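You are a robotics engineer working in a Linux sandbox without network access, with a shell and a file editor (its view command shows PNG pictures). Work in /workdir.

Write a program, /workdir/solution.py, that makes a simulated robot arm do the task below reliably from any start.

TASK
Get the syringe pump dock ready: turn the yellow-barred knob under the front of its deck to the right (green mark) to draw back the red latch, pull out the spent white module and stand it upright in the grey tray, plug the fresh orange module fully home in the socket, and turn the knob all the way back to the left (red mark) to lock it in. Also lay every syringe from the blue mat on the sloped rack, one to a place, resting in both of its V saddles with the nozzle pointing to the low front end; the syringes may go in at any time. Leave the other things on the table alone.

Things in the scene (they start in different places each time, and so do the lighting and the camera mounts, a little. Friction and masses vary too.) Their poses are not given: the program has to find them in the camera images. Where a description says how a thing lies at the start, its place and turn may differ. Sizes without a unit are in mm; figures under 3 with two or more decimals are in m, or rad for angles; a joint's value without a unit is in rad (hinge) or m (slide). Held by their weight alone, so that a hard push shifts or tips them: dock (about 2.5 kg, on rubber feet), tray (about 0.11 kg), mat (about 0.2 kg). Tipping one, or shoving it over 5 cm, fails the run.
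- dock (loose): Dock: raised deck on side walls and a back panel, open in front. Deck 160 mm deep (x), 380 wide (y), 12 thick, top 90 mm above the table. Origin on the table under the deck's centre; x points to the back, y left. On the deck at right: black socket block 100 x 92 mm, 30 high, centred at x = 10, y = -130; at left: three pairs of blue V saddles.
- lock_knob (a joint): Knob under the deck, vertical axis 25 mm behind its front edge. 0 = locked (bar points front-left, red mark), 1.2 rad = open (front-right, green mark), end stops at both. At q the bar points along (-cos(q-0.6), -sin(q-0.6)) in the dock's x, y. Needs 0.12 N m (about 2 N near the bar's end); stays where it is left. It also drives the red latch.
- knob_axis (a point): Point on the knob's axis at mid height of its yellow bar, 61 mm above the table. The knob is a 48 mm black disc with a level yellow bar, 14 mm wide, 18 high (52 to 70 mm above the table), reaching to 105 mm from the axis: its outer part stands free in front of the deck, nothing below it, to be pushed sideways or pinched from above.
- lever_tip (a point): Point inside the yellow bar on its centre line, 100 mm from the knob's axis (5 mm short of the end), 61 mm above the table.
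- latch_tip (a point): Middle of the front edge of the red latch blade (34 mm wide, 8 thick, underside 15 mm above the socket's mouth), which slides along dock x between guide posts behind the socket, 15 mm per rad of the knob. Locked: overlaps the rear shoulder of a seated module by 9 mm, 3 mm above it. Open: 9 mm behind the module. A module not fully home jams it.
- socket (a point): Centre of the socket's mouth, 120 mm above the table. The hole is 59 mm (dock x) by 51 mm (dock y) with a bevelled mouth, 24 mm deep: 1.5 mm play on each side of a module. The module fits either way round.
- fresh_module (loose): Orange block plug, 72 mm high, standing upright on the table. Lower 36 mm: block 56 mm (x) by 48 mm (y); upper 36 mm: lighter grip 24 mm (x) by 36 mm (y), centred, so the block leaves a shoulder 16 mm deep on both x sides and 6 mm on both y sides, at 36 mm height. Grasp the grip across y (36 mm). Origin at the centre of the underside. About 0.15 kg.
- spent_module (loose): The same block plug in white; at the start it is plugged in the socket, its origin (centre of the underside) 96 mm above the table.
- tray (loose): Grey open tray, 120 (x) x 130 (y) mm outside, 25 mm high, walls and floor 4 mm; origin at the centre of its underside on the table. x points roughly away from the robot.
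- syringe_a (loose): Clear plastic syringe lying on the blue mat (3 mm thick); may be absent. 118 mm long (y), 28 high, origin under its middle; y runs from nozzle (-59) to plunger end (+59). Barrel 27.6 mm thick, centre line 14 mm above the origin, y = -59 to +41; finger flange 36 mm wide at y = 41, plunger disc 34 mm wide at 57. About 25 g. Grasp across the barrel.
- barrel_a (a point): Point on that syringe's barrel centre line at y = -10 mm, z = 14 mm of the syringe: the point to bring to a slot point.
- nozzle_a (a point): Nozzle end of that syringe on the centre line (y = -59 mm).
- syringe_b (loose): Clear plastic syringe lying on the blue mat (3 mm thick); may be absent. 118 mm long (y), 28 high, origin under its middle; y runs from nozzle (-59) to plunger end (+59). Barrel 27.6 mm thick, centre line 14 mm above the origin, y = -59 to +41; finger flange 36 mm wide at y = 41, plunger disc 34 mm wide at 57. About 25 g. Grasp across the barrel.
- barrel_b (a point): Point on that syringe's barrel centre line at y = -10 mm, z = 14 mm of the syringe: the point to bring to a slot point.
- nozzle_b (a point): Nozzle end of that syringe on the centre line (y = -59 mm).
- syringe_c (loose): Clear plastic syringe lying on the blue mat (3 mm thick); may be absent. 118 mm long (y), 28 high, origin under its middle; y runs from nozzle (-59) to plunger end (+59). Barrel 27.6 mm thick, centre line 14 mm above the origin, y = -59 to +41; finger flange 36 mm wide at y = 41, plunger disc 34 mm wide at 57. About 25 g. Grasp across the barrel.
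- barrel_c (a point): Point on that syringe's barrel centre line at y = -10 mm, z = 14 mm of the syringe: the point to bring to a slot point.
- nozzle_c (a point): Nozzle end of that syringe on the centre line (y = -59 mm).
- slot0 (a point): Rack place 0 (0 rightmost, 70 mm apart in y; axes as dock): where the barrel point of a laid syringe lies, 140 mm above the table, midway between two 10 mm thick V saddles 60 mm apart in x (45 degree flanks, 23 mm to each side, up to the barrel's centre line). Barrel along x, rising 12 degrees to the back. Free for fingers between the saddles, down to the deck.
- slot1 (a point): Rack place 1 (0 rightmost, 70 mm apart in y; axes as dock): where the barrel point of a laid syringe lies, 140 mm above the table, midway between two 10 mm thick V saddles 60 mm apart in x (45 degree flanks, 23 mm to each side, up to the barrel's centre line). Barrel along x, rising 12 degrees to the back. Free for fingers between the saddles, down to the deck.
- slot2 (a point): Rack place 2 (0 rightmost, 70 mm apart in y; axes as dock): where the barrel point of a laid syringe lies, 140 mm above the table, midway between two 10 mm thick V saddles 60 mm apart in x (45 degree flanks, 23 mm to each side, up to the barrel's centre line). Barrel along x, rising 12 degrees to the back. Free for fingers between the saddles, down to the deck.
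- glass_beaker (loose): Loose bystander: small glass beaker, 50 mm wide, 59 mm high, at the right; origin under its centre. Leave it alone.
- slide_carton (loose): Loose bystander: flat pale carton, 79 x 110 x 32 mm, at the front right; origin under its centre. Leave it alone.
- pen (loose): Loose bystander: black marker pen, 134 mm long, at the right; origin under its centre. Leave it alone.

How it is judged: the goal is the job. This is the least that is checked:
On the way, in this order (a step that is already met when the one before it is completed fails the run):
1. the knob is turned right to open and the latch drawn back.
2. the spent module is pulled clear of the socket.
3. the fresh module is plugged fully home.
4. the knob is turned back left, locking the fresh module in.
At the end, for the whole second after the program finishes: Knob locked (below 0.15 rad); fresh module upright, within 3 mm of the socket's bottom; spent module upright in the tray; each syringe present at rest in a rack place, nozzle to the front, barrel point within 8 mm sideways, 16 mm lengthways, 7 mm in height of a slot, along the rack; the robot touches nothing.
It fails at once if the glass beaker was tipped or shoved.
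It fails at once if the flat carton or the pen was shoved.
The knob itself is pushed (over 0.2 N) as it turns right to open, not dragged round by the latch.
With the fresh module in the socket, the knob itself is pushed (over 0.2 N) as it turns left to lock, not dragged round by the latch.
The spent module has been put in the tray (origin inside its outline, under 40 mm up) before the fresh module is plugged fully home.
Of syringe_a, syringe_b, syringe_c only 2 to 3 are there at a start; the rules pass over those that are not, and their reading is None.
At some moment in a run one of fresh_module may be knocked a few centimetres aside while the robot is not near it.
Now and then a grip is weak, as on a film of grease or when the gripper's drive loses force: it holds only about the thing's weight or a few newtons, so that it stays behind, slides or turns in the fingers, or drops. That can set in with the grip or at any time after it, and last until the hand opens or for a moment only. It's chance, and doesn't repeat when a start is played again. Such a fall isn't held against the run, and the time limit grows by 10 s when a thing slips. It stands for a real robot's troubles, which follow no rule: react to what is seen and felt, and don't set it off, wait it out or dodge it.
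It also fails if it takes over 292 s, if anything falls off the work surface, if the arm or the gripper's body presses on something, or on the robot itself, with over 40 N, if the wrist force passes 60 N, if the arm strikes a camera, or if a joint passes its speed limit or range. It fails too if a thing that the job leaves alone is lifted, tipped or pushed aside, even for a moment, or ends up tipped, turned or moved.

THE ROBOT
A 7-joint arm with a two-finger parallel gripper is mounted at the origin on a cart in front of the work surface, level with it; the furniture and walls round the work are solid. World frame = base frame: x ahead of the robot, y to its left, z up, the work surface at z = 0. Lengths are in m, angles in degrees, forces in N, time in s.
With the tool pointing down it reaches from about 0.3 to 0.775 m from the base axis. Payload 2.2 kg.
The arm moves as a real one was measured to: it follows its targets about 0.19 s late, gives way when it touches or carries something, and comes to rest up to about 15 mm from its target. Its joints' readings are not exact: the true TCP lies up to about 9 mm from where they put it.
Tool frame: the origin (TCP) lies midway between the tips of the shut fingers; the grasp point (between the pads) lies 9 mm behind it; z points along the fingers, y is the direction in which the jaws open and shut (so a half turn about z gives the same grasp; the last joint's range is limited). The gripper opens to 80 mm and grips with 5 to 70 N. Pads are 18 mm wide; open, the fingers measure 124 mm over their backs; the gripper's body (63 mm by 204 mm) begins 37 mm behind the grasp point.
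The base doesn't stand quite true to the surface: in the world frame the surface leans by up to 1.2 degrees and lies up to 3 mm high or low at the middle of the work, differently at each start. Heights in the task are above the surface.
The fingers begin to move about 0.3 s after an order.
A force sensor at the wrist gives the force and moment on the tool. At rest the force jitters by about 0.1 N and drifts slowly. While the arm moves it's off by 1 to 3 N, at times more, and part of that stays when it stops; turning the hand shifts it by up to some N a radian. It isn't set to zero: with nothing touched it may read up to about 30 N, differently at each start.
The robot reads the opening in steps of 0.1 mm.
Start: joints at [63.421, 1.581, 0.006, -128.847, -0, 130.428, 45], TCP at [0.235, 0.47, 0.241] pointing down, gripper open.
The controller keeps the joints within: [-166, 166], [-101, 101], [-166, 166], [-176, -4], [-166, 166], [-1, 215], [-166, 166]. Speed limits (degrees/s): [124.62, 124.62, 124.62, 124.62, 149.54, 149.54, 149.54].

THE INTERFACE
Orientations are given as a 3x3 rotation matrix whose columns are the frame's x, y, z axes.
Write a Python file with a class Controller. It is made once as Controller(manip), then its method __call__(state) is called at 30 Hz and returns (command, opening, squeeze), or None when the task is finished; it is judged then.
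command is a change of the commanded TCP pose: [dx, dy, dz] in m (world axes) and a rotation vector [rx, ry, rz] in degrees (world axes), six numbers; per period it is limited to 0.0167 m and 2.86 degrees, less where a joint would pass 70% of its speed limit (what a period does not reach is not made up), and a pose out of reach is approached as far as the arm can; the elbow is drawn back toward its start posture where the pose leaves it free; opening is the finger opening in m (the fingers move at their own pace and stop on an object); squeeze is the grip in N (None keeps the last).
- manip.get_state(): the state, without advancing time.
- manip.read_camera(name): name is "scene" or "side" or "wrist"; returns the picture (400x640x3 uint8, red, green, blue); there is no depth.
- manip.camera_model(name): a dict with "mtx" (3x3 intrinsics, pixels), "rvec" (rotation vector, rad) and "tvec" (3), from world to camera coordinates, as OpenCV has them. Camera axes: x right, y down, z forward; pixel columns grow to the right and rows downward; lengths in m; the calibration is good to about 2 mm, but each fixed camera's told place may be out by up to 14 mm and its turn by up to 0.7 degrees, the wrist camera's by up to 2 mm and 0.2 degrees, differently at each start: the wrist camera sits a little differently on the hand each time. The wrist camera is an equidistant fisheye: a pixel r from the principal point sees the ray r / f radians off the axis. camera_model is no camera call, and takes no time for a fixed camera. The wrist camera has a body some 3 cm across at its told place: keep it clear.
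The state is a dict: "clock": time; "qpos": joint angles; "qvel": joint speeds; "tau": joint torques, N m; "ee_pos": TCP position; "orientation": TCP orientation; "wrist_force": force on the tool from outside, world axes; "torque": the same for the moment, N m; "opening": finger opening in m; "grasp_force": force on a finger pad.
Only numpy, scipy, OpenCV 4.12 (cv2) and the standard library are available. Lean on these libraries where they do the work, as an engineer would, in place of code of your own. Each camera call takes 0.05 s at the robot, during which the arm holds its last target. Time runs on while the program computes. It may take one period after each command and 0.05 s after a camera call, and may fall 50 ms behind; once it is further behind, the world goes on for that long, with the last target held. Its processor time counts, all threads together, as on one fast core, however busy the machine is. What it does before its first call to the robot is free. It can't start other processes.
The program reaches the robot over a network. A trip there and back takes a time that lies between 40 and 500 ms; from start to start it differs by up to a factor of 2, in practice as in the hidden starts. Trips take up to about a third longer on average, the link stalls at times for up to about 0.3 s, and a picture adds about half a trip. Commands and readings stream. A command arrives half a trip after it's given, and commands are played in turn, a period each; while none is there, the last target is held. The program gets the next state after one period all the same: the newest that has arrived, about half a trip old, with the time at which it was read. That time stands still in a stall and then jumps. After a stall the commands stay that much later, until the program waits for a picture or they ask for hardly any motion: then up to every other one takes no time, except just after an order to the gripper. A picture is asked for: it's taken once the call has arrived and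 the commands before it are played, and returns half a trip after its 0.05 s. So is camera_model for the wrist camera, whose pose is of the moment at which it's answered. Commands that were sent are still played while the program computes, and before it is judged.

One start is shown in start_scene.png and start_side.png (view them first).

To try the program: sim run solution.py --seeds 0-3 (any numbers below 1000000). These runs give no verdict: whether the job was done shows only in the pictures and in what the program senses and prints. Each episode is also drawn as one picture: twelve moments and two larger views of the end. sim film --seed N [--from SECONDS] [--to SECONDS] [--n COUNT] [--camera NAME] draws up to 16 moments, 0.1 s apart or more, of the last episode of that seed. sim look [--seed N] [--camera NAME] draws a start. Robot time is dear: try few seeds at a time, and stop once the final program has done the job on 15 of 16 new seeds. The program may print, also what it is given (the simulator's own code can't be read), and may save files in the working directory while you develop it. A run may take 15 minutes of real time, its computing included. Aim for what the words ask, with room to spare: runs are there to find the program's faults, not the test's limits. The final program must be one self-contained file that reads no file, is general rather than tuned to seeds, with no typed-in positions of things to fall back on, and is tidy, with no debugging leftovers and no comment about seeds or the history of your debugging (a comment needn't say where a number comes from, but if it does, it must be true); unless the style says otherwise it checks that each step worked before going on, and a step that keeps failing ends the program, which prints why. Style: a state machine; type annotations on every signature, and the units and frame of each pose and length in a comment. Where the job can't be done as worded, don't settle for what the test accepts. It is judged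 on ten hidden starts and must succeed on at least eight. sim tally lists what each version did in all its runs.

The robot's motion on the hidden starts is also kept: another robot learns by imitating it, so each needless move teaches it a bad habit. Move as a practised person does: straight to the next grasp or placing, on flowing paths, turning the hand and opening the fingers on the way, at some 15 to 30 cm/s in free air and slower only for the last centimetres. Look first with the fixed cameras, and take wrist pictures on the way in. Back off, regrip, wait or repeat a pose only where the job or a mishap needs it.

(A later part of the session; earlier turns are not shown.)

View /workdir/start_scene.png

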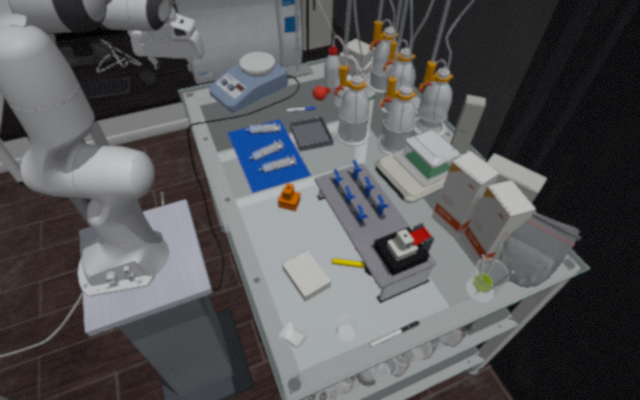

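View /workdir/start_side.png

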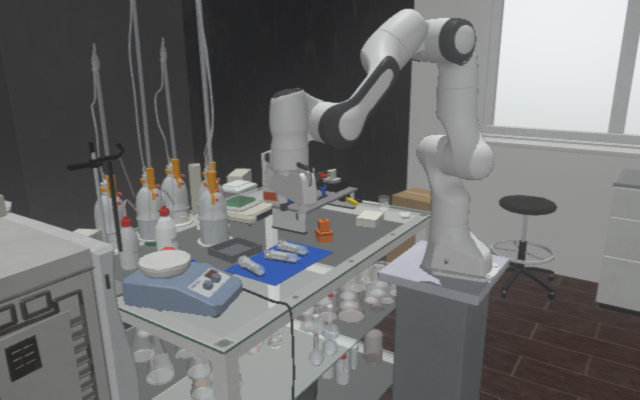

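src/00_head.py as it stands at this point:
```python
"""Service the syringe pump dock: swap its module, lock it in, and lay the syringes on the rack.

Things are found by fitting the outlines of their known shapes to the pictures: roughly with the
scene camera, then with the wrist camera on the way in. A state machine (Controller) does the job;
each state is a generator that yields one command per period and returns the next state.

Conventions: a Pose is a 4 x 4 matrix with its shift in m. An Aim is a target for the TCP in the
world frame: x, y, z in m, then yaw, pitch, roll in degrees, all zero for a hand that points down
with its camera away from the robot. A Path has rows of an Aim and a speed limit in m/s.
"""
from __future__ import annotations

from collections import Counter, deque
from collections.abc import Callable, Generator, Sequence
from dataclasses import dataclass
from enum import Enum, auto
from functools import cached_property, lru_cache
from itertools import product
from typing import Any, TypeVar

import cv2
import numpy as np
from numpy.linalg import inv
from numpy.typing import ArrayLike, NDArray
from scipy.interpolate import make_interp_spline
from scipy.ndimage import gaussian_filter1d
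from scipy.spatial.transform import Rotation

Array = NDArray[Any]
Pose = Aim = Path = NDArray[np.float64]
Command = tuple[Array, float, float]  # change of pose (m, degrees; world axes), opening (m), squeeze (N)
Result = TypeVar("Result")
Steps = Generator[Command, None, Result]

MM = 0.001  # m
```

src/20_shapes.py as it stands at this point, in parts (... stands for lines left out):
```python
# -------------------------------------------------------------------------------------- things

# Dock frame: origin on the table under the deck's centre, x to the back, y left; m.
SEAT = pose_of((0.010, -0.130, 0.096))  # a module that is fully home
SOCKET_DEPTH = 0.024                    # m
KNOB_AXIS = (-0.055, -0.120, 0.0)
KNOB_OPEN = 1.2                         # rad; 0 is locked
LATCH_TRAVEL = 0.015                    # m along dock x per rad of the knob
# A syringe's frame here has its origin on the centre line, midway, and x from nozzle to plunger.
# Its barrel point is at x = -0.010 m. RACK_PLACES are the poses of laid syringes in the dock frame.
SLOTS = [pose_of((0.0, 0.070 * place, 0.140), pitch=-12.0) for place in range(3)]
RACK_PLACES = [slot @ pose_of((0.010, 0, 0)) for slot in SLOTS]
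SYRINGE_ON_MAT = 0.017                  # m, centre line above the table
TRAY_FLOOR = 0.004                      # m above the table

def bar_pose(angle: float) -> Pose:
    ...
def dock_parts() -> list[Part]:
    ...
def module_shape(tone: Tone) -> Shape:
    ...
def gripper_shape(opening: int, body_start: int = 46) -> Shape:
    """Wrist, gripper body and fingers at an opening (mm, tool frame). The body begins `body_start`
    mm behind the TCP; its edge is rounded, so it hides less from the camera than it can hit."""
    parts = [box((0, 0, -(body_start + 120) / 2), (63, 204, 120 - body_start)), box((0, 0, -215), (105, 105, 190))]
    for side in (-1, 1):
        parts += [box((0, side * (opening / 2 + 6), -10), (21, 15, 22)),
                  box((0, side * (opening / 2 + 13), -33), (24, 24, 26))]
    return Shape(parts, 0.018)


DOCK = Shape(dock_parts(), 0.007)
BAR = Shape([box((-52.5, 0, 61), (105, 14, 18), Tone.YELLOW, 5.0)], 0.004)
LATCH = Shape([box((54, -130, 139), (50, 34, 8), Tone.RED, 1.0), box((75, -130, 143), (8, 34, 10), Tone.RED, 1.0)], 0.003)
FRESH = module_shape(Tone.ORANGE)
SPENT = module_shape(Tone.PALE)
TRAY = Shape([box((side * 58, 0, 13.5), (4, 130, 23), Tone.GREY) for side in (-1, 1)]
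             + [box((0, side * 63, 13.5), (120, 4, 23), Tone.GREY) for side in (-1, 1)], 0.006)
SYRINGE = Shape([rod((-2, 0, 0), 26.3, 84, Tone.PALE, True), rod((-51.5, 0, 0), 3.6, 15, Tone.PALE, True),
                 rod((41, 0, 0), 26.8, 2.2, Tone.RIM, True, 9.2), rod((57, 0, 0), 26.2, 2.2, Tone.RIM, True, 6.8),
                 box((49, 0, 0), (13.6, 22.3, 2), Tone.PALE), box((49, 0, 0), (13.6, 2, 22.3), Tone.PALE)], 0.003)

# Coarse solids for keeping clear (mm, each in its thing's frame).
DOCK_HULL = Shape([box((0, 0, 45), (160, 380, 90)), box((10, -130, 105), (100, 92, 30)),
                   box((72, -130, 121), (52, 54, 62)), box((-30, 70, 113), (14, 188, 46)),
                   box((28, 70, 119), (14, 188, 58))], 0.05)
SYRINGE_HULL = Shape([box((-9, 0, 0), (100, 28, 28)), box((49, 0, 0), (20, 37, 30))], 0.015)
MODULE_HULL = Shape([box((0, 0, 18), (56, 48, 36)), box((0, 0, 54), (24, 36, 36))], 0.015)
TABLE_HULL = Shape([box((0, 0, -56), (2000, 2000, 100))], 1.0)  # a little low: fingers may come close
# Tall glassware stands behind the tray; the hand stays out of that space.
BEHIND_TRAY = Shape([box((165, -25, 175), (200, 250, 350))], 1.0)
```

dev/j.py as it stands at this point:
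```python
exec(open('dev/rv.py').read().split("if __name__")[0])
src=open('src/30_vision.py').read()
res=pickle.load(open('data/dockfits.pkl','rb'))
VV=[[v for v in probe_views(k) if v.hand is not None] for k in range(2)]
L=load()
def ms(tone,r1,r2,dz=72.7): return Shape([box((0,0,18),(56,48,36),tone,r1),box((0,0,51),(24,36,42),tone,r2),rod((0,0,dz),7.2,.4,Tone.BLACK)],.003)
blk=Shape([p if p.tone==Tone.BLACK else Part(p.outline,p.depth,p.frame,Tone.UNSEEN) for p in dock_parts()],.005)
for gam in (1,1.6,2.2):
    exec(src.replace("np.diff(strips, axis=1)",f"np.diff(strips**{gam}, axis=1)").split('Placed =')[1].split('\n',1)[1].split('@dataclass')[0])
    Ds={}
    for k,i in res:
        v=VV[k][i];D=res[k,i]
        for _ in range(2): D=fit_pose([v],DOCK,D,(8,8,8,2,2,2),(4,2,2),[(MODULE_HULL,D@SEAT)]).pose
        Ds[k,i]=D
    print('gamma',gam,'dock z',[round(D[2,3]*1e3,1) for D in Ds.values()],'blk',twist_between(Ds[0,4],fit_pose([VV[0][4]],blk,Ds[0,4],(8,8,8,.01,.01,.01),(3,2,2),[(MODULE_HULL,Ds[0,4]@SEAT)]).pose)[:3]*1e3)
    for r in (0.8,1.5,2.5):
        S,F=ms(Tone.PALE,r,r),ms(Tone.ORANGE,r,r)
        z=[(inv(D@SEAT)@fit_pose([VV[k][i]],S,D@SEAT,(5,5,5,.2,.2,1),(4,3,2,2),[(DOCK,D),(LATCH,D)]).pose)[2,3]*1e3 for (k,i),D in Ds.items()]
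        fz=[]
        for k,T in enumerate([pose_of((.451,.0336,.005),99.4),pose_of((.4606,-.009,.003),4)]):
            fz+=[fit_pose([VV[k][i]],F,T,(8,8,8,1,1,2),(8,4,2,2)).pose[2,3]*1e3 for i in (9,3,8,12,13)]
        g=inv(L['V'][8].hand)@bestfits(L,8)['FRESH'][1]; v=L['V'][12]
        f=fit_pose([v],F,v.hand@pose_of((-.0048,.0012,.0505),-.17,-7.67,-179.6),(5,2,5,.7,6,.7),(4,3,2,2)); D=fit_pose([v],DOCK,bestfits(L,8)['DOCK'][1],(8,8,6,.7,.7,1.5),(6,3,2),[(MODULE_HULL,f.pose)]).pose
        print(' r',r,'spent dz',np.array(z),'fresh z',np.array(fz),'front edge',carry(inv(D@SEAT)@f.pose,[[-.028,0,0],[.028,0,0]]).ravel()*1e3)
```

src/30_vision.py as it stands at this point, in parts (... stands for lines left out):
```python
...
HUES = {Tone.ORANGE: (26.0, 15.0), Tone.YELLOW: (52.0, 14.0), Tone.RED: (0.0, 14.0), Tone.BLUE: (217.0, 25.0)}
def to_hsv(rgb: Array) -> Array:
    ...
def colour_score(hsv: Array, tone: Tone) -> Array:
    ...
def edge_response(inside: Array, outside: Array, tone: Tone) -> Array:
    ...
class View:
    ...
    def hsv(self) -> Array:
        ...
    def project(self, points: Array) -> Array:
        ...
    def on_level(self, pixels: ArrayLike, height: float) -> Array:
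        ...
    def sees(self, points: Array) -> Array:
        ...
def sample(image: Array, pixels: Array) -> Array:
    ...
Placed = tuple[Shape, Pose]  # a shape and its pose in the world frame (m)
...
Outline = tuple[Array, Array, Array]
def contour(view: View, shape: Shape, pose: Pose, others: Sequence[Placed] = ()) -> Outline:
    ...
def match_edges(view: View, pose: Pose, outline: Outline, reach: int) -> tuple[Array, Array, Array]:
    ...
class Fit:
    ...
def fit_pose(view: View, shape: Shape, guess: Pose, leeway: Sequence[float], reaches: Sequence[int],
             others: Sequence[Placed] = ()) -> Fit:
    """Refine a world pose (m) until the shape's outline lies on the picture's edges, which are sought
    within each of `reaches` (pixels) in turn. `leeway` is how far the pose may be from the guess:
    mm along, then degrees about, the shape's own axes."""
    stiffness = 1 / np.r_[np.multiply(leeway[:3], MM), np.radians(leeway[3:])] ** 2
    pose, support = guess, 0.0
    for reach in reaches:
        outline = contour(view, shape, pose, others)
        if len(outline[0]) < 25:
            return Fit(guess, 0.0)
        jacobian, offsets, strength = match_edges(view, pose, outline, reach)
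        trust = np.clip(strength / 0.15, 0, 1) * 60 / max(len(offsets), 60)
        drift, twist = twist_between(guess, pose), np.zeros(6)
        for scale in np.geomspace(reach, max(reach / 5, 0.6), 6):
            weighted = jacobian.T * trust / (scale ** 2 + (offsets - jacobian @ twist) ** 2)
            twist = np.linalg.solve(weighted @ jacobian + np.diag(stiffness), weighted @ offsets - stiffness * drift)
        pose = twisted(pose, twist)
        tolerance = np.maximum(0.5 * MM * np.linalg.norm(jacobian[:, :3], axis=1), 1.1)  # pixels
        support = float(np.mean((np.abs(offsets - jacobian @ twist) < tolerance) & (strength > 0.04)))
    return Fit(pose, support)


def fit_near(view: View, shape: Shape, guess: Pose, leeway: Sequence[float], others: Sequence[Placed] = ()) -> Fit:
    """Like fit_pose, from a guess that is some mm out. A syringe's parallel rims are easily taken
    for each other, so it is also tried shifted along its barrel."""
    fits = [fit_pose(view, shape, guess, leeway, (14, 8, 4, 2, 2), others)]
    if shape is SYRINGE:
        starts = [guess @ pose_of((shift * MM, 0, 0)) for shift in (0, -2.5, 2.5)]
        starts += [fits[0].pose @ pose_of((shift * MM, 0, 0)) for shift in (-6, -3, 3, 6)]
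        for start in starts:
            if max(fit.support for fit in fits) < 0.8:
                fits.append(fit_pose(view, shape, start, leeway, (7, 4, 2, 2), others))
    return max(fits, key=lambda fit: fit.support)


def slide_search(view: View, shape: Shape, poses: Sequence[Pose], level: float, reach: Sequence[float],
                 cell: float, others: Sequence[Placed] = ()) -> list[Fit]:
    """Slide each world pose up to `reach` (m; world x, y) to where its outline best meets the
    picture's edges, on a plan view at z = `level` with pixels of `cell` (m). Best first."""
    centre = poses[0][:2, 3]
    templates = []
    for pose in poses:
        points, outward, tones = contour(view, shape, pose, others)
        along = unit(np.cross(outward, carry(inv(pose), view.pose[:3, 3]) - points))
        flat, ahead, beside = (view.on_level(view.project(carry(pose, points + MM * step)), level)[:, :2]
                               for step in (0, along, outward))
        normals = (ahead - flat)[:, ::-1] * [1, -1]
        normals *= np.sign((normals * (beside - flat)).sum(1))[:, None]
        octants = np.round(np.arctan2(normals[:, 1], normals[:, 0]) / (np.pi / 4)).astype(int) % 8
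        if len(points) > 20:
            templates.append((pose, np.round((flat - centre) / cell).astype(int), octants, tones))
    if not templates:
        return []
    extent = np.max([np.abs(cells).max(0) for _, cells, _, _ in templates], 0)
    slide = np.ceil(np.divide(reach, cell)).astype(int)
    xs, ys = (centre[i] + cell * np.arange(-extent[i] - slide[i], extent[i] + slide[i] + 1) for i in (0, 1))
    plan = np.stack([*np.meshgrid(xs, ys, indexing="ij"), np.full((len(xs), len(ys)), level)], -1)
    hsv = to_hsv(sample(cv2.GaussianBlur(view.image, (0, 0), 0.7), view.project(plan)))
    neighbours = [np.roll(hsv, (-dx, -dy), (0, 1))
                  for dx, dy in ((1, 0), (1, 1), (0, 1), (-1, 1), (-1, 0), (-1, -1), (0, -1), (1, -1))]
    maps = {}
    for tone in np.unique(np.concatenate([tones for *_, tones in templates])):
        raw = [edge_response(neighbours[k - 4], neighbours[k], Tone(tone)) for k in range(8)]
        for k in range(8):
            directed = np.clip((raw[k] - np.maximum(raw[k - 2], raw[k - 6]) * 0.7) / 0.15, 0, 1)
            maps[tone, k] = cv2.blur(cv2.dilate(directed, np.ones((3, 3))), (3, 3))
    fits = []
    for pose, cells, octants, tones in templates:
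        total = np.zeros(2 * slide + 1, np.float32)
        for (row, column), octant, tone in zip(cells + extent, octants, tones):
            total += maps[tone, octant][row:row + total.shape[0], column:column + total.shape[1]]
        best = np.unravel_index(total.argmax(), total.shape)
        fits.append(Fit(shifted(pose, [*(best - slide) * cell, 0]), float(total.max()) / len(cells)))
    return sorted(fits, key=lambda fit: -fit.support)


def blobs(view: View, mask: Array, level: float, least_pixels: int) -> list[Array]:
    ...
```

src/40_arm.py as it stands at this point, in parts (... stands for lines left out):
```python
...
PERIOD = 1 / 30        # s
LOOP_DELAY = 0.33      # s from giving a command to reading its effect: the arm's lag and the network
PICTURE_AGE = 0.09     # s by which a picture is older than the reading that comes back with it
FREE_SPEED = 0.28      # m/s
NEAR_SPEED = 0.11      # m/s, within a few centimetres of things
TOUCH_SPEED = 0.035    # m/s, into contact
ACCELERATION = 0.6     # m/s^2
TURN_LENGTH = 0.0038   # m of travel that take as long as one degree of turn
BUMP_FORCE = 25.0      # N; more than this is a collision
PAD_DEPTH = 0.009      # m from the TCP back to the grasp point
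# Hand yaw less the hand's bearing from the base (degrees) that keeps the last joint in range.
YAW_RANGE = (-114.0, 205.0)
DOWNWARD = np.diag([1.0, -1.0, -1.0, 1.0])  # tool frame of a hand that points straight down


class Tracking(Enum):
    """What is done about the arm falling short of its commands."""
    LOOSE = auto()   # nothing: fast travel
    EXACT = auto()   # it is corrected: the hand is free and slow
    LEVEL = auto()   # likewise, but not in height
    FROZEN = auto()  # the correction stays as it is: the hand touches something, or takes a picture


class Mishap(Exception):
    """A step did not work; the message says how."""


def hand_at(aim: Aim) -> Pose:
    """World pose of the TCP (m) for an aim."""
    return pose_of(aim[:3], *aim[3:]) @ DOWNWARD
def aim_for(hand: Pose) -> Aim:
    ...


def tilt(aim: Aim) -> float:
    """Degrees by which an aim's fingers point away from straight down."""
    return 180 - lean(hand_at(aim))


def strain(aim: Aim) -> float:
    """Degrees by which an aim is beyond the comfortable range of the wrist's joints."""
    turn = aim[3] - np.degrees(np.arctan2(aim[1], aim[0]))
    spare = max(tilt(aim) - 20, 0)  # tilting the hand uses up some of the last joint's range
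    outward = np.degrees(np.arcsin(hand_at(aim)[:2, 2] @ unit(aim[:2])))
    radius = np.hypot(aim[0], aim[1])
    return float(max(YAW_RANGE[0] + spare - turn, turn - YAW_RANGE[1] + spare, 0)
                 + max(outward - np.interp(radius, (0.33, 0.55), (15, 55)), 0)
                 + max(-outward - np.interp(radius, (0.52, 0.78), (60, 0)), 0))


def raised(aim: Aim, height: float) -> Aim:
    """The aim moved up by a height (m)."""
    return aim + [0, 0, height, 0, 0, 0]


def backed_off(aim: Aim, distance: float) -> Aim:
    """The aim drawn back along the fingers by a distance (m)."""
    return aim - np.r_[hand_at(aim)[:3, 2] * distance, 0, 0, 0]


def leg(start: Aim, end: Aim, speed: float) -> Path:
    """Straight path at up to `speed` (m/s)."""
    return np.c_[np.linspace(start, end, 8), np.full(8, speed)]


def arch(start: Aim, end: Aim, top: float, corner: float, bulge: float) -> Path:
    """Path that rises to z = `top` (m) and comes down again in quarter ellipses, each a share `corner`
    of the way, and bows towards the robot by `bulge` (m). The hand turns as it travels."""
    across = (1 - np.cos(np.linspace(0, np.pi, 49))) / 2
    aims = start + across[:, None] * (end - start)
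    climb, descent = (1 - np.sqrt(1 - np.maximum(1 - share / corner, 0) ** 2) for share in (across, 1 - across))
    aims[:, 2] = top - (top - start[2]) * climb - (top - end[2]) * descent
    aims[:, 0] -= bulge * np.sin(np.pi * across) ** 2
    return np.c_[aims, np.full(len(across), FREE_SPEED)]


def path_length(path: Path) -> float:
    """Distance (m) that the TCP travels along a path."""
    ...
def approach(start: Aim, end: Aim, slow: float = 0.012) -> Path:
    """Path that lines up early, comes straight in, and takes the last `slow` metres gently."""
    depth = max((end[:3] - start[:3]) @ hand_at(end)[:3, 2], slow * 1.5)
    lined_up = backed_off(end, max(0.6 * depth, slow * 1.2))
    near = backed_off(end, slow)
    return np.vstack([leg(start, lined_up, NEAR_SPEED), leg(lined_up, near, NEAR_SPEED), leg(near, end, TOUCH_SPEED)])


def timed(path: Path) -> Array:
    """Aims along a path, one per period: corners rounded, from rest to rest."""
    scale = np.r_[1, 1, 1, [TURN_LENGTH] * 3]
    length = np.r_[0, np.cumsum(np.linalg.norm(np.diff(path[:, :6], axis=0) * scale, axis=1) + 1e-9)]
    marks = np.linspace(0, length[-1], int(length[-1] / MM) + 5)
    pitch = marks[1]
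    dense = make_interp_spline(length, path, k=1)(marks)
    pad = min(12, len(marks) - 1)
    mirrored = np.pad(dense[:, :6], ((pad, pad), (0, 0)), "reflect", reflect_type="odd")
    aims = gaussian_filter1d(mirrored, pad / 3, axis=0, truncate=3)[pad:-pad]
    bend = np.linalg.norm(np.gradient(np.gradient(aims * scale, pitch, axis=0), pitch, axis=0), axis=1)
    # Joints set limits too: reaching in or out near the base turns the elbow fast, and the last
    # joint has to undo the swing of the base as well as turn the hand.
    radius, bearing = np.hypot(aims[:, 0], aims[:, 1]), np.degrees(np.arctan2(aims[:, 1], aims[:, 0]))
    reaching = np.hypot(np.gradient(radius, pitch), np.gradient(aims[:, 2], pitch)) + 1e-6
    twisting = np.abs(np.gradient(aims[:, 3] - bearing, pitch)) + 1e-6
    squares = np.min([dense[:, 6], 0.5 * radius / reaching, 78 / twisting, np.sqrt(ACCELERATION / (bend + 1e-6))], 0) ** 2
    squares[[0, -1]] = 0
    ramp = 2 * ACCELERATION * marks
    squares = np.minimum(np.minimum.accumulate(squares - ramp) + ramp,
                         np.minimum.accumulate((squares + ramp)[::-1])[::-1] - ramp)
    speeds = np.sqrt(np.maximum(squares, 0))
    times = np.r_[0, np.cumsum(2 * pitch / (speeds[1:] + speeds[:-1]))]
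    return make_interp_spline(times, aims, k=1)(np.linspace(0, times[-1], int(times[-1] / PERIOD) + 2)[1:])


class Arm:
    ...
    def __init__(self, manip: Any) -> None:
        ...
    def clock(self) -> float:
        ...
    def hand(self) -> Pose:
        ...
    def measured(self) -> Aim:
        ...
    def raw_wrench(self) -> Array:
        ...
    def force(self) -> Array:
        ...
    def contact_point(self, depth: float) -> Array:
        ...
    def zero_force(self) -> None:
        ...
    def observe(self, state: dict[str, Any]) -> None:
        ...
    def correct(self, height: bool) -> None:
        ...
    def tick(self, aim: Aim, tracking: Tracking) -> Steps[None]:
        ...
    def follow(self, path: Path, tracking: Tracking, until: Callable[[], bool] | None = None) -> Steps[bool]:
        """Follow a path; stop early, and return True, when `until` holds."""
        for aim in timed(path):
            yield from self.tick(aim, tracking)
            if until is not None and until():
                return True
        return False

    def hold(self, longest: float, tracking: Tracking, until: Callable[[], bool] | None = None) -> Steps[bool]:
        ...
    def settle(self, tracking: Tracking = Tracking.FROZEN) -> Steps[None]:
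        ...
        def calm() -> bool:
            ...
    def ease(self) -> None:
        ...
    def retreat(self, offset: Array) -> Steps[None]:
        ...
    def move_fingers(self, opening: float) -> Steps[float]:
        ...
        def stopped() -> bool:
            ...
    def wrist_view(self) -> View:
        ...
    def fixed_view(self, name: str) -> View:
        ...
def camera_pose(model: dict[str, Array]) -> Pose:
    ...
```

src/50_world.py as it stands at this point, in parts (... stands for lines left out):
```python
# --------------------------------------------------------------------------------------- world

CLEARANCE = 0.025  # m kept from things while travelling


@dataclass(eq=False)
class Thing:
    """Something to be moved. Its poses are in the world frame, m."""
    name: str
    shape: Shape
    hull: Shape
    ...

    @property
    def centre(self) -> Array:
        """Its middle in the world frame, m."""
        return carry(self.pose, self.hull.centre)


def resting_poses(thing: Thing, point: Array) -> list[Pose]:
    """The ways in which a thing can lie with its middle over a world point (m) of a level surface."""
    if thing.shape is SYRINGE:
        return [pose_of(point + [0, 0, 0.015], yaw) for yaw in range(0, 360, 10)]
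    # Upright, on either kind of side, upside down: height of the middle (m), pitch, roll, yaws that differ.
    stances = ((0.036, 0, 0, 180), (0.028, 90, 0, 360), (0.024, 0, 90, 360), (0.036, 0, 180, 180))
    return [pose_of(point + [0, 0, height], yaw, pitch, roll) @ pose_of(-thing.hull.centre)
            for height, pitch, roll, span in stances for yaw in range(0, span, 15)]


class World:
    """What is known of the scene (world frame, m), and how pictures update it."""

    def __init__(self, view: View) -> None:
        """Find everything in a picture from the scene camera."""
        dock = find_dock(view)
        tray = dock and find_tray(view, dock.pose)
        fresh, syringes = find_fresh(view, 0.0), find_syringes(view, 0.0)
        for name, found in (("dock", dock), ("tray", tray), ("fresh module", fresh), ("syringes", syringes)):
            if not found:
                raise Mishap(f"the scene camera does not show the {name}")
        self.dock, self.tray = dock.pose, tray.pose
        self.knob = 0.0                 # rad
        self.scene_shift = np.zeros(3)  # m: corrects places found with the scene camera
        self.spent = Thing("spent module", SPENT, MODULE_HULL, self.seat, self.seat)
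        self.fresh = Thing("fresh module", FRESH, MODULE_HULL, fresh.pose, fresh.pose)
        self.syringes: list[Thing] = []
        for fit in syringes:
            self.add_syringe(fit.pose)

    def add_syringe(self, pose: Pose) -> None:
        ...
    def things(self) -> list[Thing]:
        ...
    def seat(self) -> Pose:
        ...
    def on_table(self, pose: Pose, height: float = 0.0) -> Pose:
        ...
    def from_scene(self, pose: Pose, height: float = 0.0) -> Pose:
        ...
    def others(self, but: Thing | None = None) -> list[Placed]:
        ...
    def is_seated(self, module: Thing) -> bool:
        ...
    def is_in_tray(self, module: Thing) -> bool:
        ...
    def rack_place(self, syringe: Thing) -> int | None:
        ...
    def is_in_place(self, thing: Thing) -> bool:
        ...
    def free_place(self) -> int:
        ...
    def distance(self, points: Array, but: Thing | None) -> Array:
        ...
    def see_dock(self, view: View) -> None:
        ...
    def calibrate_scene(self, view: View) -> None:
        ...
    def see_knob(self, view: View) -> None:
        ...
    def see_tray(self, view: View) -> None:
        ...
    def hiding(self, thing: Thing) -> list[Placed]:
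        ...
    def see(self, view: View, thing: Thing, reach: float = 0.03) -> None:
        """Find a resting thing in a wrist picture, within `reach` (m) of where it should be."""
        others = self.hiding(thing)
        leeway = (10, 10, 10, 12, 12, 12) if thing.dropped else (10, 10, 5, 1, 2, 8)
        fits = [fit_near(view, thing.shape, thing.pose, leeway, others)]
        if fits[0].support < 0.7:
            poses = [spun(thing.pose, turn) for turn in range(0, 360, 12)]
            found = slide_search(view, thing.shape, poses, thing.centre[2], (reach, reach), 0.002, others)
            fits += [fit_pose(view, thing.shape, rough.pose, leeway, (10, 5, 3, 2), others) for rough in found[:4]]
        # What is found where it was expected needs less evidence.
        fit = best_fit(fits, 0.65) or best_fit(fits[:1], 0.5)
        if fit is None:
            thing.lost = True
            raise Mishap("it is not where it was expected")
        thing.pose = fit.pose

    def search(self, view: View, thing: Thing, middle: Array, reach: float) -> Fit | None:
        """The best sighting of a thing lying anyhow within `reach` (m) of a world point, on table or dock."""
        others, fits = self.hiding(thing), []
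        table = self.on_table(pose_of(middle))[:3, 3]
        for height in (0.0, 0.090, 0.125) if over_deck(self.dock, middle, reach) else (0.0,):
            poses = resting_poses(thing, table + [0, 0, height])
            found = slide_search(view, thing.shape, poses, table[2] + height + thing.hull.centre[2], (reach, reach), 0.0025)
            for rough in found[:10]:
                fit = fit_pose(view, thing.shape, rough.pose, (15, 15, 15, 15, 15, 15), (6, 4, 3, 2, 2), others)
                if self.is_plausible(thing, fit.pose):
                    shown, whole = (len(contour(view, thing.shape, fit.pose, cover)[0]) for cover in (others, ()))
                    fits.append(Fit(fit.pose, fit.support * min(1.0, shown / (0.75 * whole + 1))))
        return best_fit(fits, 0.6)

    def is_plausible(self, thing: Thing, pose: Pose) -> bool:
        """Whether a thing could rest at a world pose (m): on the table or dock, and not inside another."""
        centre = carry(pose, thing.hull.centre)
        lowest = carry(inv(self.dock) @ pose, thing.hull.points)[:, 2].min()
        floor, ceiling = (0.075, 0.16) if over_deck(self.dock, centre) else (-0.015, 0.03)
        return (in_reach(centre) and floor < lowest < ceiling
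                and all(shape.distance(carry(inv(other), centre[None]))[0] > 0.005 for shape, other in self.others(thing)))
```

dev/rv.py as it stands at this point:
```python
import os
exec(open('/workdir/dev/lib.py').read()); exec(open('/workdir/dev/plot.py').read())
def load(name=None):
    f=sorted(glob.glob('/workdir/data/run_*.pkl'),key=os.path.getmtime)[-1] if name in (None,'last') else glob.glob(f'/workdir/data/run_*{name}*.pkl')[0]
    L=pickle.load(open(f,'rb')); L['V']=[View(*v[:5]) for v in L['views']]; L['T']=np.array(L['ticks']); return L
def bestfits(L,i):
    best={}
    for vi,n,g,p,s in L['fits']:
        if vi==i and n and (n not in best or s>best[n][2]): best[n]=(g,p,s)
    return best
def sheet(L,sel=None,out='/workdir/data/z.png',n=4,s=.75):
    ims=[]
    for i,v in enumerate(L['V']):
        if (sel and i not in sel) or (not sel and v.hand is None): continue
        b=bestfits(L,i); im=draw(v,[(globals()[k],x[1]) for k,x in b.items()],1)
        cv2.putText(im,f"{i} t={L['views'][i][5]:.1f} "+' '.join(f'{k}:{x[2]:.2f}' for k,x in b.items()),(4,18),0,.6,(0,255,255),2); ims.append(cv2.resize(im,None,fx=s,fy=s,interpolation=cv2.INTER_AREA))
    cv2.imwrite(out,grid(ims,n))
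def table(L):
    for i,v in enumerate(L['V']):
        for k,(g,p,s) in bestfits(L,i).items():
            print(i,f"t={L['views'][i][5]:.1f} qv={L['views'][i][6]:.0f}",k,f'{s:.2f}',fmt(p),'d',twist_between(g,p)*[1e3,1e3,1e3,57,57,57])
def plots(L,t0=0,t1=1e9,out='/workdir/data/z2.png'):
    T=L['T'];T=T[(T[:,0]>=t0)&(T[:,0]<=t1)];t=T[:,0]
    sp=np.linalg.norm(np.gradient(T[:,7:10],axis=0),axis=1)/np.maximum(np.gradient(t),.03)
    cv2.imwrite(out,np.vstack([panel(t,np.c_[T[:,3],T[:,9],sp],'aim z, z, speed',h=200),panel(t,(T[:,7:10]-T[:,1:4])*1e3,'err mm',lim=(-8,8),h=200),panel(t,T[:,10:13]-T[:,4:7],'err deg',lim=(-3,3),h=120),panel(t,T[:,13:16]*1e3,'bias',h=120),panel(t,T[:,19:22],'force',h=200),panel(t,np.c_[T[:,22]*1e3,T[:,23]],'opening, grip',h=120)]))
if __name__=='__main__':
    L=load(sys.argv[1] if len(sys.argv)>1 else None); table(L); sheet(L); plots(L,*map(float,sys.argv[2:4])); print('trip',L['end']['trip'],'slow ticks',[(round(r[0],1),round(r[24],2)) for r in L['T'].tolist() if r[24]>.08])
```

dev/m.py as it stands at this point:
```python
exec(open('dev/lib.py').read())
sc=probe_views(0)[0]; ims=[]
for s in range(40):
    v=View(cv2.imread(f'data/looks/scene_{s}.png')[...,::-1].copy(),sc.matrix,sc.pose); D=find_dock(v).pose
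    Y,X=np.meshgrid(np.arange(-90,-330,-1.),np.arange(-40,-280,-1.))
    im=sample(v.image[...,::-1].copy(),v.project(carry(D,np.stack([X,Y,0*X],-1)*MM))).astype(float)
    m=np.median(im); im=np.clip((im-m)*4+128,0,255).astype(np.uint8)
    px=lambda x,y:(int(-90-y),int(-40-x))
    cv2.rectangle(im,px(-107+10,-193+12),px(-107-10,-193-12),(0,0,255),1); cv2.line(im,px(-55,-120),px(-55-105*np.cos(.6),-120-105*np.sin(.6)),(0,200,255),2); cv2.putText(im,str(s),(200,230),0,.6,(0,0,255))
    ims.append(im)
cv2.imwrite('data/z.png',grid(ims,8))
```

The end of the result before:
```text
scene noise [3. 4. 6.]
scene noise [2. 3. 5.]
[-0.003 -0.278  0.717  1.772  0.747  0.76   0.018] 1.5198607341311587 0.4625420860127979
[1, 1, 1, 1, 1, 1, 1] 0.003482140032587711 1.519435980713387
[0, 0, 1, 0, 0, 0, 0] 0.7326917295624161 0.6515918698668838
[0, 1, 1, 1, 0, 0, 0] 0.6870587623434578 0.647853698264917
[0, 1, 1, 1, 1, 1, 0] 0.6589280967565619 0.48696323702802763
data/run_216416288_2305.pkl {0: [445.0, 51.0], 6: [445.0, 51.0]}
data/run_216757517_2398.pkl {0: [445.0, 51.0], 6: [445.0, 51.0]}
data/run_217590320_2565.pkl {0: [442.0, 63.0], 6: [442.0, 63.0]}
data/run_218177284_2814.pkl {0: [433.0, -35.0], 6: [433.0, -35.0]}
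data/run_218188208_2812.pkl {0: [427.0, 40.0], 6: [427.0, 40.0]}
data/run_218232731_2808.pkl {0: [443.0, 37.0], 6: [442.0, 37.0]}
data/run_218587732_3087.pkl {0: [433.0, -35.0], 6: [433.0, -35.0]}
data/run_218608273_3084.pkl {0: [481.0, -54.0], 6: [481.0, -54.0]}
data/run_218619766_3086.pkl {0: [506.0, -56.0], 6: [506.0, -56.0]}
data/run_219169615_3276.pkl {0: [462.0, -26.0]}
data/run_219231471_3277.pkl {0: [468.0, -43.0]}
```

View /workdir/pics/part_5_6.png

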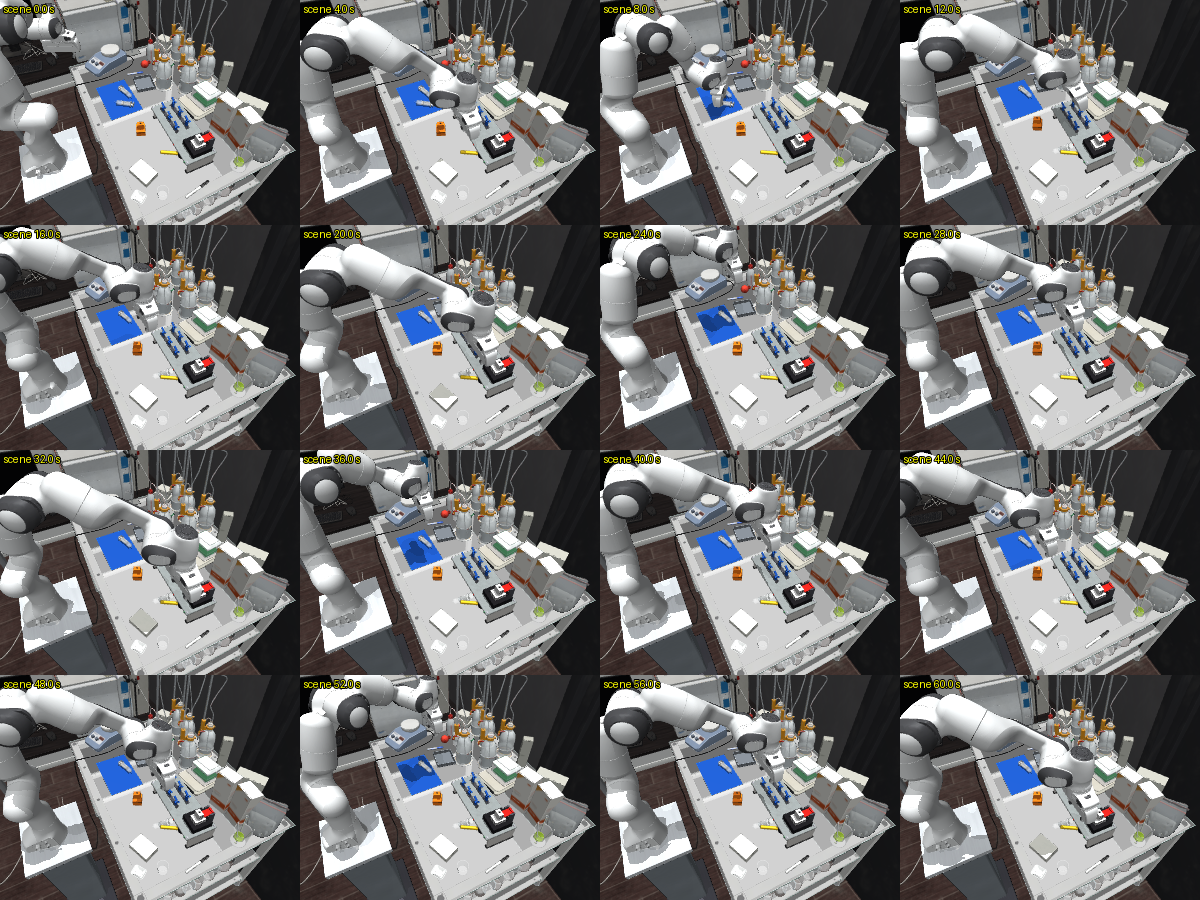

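```bash
cd /workdir && cp -r src data/src_v8 && python3 - <<'E'
exec(open('dev/edit.py').read())
sub('src/00_head.py',[("from itertools import product","from itertools import accumulate, product")])
sub('src/20_shapes.py',[
("LATCH_TRAVEL = 0.015                    # m along dock x per rad of the knob\n","DECK_FRONT, DECK_UNDERSIDE = -0.080, 0.078\n"),
("""LATCH = Shape([box((54, -130, 139), (50, 34, 8), Tone.RED, 1.0), box((75, -130, 143), (8, 34, 10), Tone.RED, 1.0)], 0.003)
""",""),
(("DOCK_HULL = Shape(","SYRINGE_HULL"),"""DOCK_HULL = Shape([box((0, 0, 84), (160, 380, 12)), box((0, 186, 39), (160, 8, 78)),
                   box((0, -142, 39), (160, 96, 78)), box((10, -130, 105), (100, 92, 30)),
                   box((72, -130, 121), (52, 54, 62)), box((-30, 70, 113), (14, 188, 46)),
                   box((28, 70, 119), (14, 188, 58))], 0.05)
"""),
])
sub('src/30_vision.py',[
("""        support = float(np.mean((np.abs(offsets - jacobian @ twist) < tolerance) & (strength > 0.04)))
""","""        support = np.sum((np.abs(offsets - jacobian @ twist) < tolerance) & (strength > 0.04)) / max(len(offsets), 50)
"""),
("""    for each other, so it is also tried shifted along its barrel.\"\"\"""","""    for each other, so it is also tried shifted along its barrel and, if it is free to, rolled.\"\"\""""),
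("""        for start in starts:
            if max""","""        starts += [fits[0].pose @ pose_of(roll=roll) for roll in (-25, 25, -55, 55, 90) if leeway[3] > 5]
        for start in starts:
            if max"""),
("""        fits.append(Fit(shifted(pose, [*(best - slide) * cell, 0]), float(total.max()) / len(cells)))
""","""        nearness = (view.pose[2, 3] - carry(pose, shape.centre)[2]) / (view.pose[2, 3] - level)
        fits.append(Fit(shifted(pose, [*(best - slide) * cell * nearness, 0]), float(total.max()) / len(cells)))
"""),
])
sub('src/40_arm.py',[
("""DOWNWARD = np.diag([1.0, -1.0, -1.0, 1.0])  # tool frame of a hand that points straight down
""","""DOWNWARD = np.diag([1.0, -1.0, -1.0, 1.0])  # tool frame of a hand that points straight down

# Each joint's frame in the one before it, from its reach (m), rise (m) and twist (degrees).
LINKS = np.array([pose_of((reach, 0, 0), roll=twist) @ pose_of((0, 0, rise)) for reach, rise, twist in (
    (0, 0.333, 0), (0, 0, -90), (0, 0.316, 90), (0.0825, 0, 90), (-0.0825, 0.384, -90), (0, 0, 90), (0.088, 0, 90))])
FLANGE = pose_of((0, 0, 0.2194), -45)  # the TCP in the last joint's frame, m
START_POSTURE = np.array([63.4, 1.6, 0, -128.8, 0, 130.4, 45])  # degrees
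POSTURE_PULL = np.array([0, 1, 1, 1, 1, 1, 0]) * 0.03  # share of the way back to it per step, where free
JOINT_SPEEDS = 0.52 * np.repeat([124.6, 149.5], [4, 3])  # degrees/s that a move may use
# Degrees; inside the joints' ranges, and keeping the elbow bent and the wrist from turning over.
EASY_JOINTS = np.array([[-160, -95, -160, -171, -95, 10, -161], [160, 95, 160, -35, 95, 208, 161]])
"""),
(("def strain(aim","def raised"),'''def strain(aim: Aim) -> float:
    """Degrees by which an aim turns the hand too far, or leans the wrist out over the back of the table."""
    turn = aim[3] - np.degrees(np.arctan2(aim[1], aim[0]))
    wrist = backed_off(aim, 0.25)
    overhang = np.hypot(wrist[0], wrist[1]) - max(np.hypot(aim[0], aim[1]) + 0.07, 0.68)
    return float(max(YAW_RANGE[0] - turn, turn - YAW_RANGE[1], 0) + max(overhang, 0) / TURN_LENGTH)


def joint_track(joints: Array, aims: Array) -> Array:
    """The joint angles (degrees) that the arm goes through along closely spaced aims, from `joints`."""
    track = []
    turns = Rotation.from_euler("ZYX", aims[:, 3:], degrees=True).as_matrix() @ DOWNWARD[:3, :3]
    for index in [0, 0, *range(len(aims))]:
        links = LINKS.copy()
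        links[:, :3, :3] @= Rotation.from_rotvec(np.outer(joints, (0, 0, 1)), degrees=True).as_matrix()
        frames = np.array(list(accumulate(links, np.matmul)))
        hand, axes = frames[-1] @ FLANGE, frames[:, :3, 2]
        jacobian = np.radians(np.hstack([np.cross(axes, hand[:3, 3] - frames[:, :3, 3]), axes])).T
        error = np.r_[aims[index, :3] - hand[:3, 3], np.cross(hand[:3, :3].T, turns[index].T).sum(0) / 2]
        pull = POSTURE_PULL * (START_POSTURE - joints)
        damped = jacobian @ jacobian.T + 2e-8 * np.eye(6)
        joints = joints + pull + jacobian.T @ np.linalg.solve(damped, error - jacobian @ pull)
        track.append(joints)
    return np.array(track[2:])


def contortion(joints: Array, start: Aim, end: Aim) -> float:
    """Cost (degrees) of what a move from `joints` (degrees) asks of the forearm's twist and the joints' ranges."""
    track = joint_track(joints, np.linspace(start, end, 20))
    excess = np.maximum(np.maximum(EASY_JOINTS[0] - track, track - EASY_JOINTS[1]), 0).sum(1)
    return float(0.5 * abs(track[-1, 4]) + 60 * (excess.max() - excess[0]))


'''),
('''def timed(path: Path) -> Array:
    """Aims along a path, one per period: corners rounded, from rest to rest."""''','''def timed(path: Path, joints: Array) -> Array:
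    """Aims along a path that starts at `joints` (degrees), one per period: corners rounded, from rest to rest."""'''),
(("    # Joints set limits too","    squares[[0, -1]] = 0"),"""    some = np.linspace(0, len(marks) - 1, len(marks) // 12 + 3).astype(int)
    effort = (np.abs(np.gradient(joint_track(joints, aims[some]), marks[some], axis=0)) / JOINT_SPEEDS).max(1)  # s/m
    limits = dense[:, 6], 1 / np.clip(np.interp(marks, marks[some], effort), 1, 30), np.sqrt(ACCELERATION / (bend + 1e-6))
    squares = np.min(limits, 0) ** 2
"""),
("for aim in timed(path):","for aim in timed(path, self.state[\"qpos\"]):"),
])
sub('src/50_world.py',[
(("def resting_poses","class World"),'''def resting_poses(thing: Thing, point: Array, leaning: bool = False) -> list[Pose]:
    """The ways in which a thing can lie with its middle over a world point (m) of a level surface,
    either flat on it or leaning on something else."""
    if thing.shape is SYRINGE:
        stances = [(pitch, 0, 360) for pitch in ((-60, -40, -20, 20, 40, 60) if leaning else (0,))]
    elif leaning:
        stances = [(pitch, roll, 360) for slant in (25, 55, 120) for pitch, roll in ((slant, 0), (0, slant))]
    else:
        stances = [(0, 0, 180), (90, 0, 360), (0, 90, 360), (0, 180, 180)]  # pitch, roll, span of yaws that differ
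    poses = []
    for pitch, roll, span in stances:
        stance = pose_of(pitch=pitch, roll=roll) @ pose_of(-thing.hull.centre)
        height = -carry(stance, thing.hull.points)[:, 2].min()
        poses += [pose_of(point + [0, 0, height], yaw) @ stance for yaw in range(0, span, 15 if leaning else 12)]
    return poses


'''),
("""        self.dock, self.tray = dock.pose, tray.pose
""","""        self.first_view, self.dock, self.tray = view, dock.pose, tray.pose
"""),
(("    def search(self","    def is_plausible"),'''    def changes(self, view: View) -> list[Array]:
        """World points (m) where the scene camera shows a change since the start that nothing known
        accounts for, the largest change first."""
        now, before = (cv2.GaussianBlur(one.image, (0, 0), 1.0) for one in (view, self.first_view))
        changed = (cv2.absdiff(now, before).max(2) > 10).astype(np.uint8)
        known = [*self.others(), *((thing.hull, thing.home) for thing in self.things), (MODULE_HULL, self.seat),
                 *((BAR, self.dock @ bar_pose(angle)) for angle in (0, self.knob))]
        for shape, pose in known:
            corners = cv2.convexHull(view.project(carry(pose, shape.points) - self.scene_shift).astype(np.int32))
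            cv2.polylines(cv2.fillConvexPoly(changed, corners, 0), [corners], True, 0, 7)
        changed = cv2.morphologyEx(cv2.morphologyEx(changed, cv2.MORPH_OPEN, np.ones((3, 3))), cv2.MORPH_CLOSE, np.ones((9, 9)))
        low, high = ([blob.mean(0) + self.scene_shift for blob in blobs(view, changed, level, 25)] for level in (0.025, 0.125))
        points = [upper if over_deck(self.dock, upper) else lower for lower, upper in zip(low, high)]
        return [point for point in points if in_reach(point)]

    def search(self, view: View, thing: Thing, middle: Array, reach: float) -> Fit | None:
        """The best sighting of a thing lying anyhow within `reach` (m) of a world point, on table or dock."""
        others, fits = self.hiding(thing), []
        table = self.on_table(pose_of(middle))[:3, 3]
        floors = [(0.0, False), (0.0, True)]
        floors += [(0.090, False), (0.090, True), (0.125, False)] * over_deck(self.dock, middle, reach)
        for height, leaning in floors:
            poses = resting_poses(thing, table + [0, 0, height], leaning)
            found = slide_search(view, thing.shape, poses, table[2] + height + 0.03, (reach, reach), 0.0025)
            for rough in [fit.pose for fit in found if self.is_plausible(thing, fit.pose)][:8]:
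                fits.append(fit_pose(view, thing.shape, rough, LOOSE_LEEWAY, (8, 5, 3, 2), others))
        sightings = []
        for rough in sorted(fits, key=lambda fit: -fit.support)[:6]:
            fit = max(rough, fit_near(view, thing.shape, rough.pose, LOOSE_LEEWAY, others), key=lambda one: one.support)
            if self.is_plausible(thing, fit.pose):
                shown, whole = (len(contour(view, thing.shape, fit.pose, cover)[0]) for cover in (others, ()))
                sightings.append(Fit(fit.pose, fit.support * min(1.0, shown / (0.7 * whole + 1))))
        return best_fit(sightings, 0.55)

'''),
("""CLEARANCE = 0.025  # m kept from things while travelling
""","""CLEARANCE = 0.025  # m kept from things while travelling
LOOSE_LEEWAY = (12, 12, 12, 14, 14, 14)  # mm and degrees, for fitting a thing that may lie anyhow
"""),
("leeway = (10, 10, 10, 12, 12, 12) if thing.dropped","leeway = LOOSE_LEEWAY if thing.dropped"),
("""        floor, ceiling = (0.075, 0.16) if over_deck(self.dock, centre) else (-0.015, 0.03)
        return (in_reach(centre) and floor < lowest < ceiling
""","""        on_table = -0.015 < lowest < 0.03 and not over_deck(self.dock, centre, -0.035)
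        on_dock = 0.075 < lowest < 0.15 and over_deck(self.dock, centre)
        return (in_reach(centre) and (on_table or on_dock)
"""),
])
E
cat > dev/s.py <<'E'
exec(open('dev/rv.py').read().split("if __name__")[0])
def mkworld(L):
    w=World(L['V'][0]); w.dock=L['end']['dock']; w.tray=L['end']['tray']; w.spent.pose=w.seat; return w
ims=[]
for n,i,mid,reach,gone in (('219169615',3,(-110,-80),.06,0),('219169615',5,(-110,-80),.06,0),('219169615',6,(-110,-80),.06,0),('219169615',6,(-120,-150),.12,0),('219231471',3,(-130,110),.12,1),('219231471',10,(0,70),.12,2),('219231471',12,(0,70),.12,2),('219231471',14,(0,70),.06,2),('219231471',10,(0,140),.03,2)):
    L=load(n); w=mkworld(L); v=L['V'][i]; th=w.syringes[gone]; th.lost=True
    if gone==2: w.syringes[1].pose=w.dock@RACK_PLACES[0]@pose_of((.007,0,0))
    t0=time.process_time(); f=w.search(v,th,carry(w.dock,(mid[0]/1e3,mid[1]/1e3,0)),reach)
    print(n,i,'%.1fs'%(time.process_time()-t0),f and ('%.2f'%f.support,fmt(inv(w.dock)@f.pose)))
    ims.append(draw(v,[(SYRINGE,f.pose)] if f else [],1,gam=1))
cv2.imwrite('data/z.png',grid(ims,3))
E
OMP_NUM_THREADS=1 python3 dev/s.py
```

View /workdir/data/z.png

```text
219169615 3 2.8s ('0.76', '[-127.37  -38.95   53.53] [179.29  53.07 -12.83]')
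219169615 5 2.0s ('0.80', '[ -57.41 -116.39  140.86] [-89.67  37.38   5.01]')
219169615 6 2.1s ('0.88', '[-111.11  -60.2    56.99] [-49.48 -61.33 -12.77]')
219169615 6 2.9s ('0.88', '[-110.91  -61.11   58.69] [-48.3  -61.22 -12.68]')
219231471 3 2.4s ('0.88', '[-168.73   93.67   14.15] [-133.18    1.82   -2.35]')
219231471 10 3.5s ('0.72', '[-16.39  69.88 137.07] [  0.35 -11.29 -25.23]')
219231471 12 3.4s ('0.77', '[-14.95  69.91 126.46] [  0.11 -10.3   11.08]')
219231471 14 2.1s ('0.80', '[-57.99 100.03 158.59] [-90.35   3.77   5.9 ]')
219231471 10 2.5s ('0.77', '[ 21.79 137.57 163.85] [118.74  60.77  14.08]')
```

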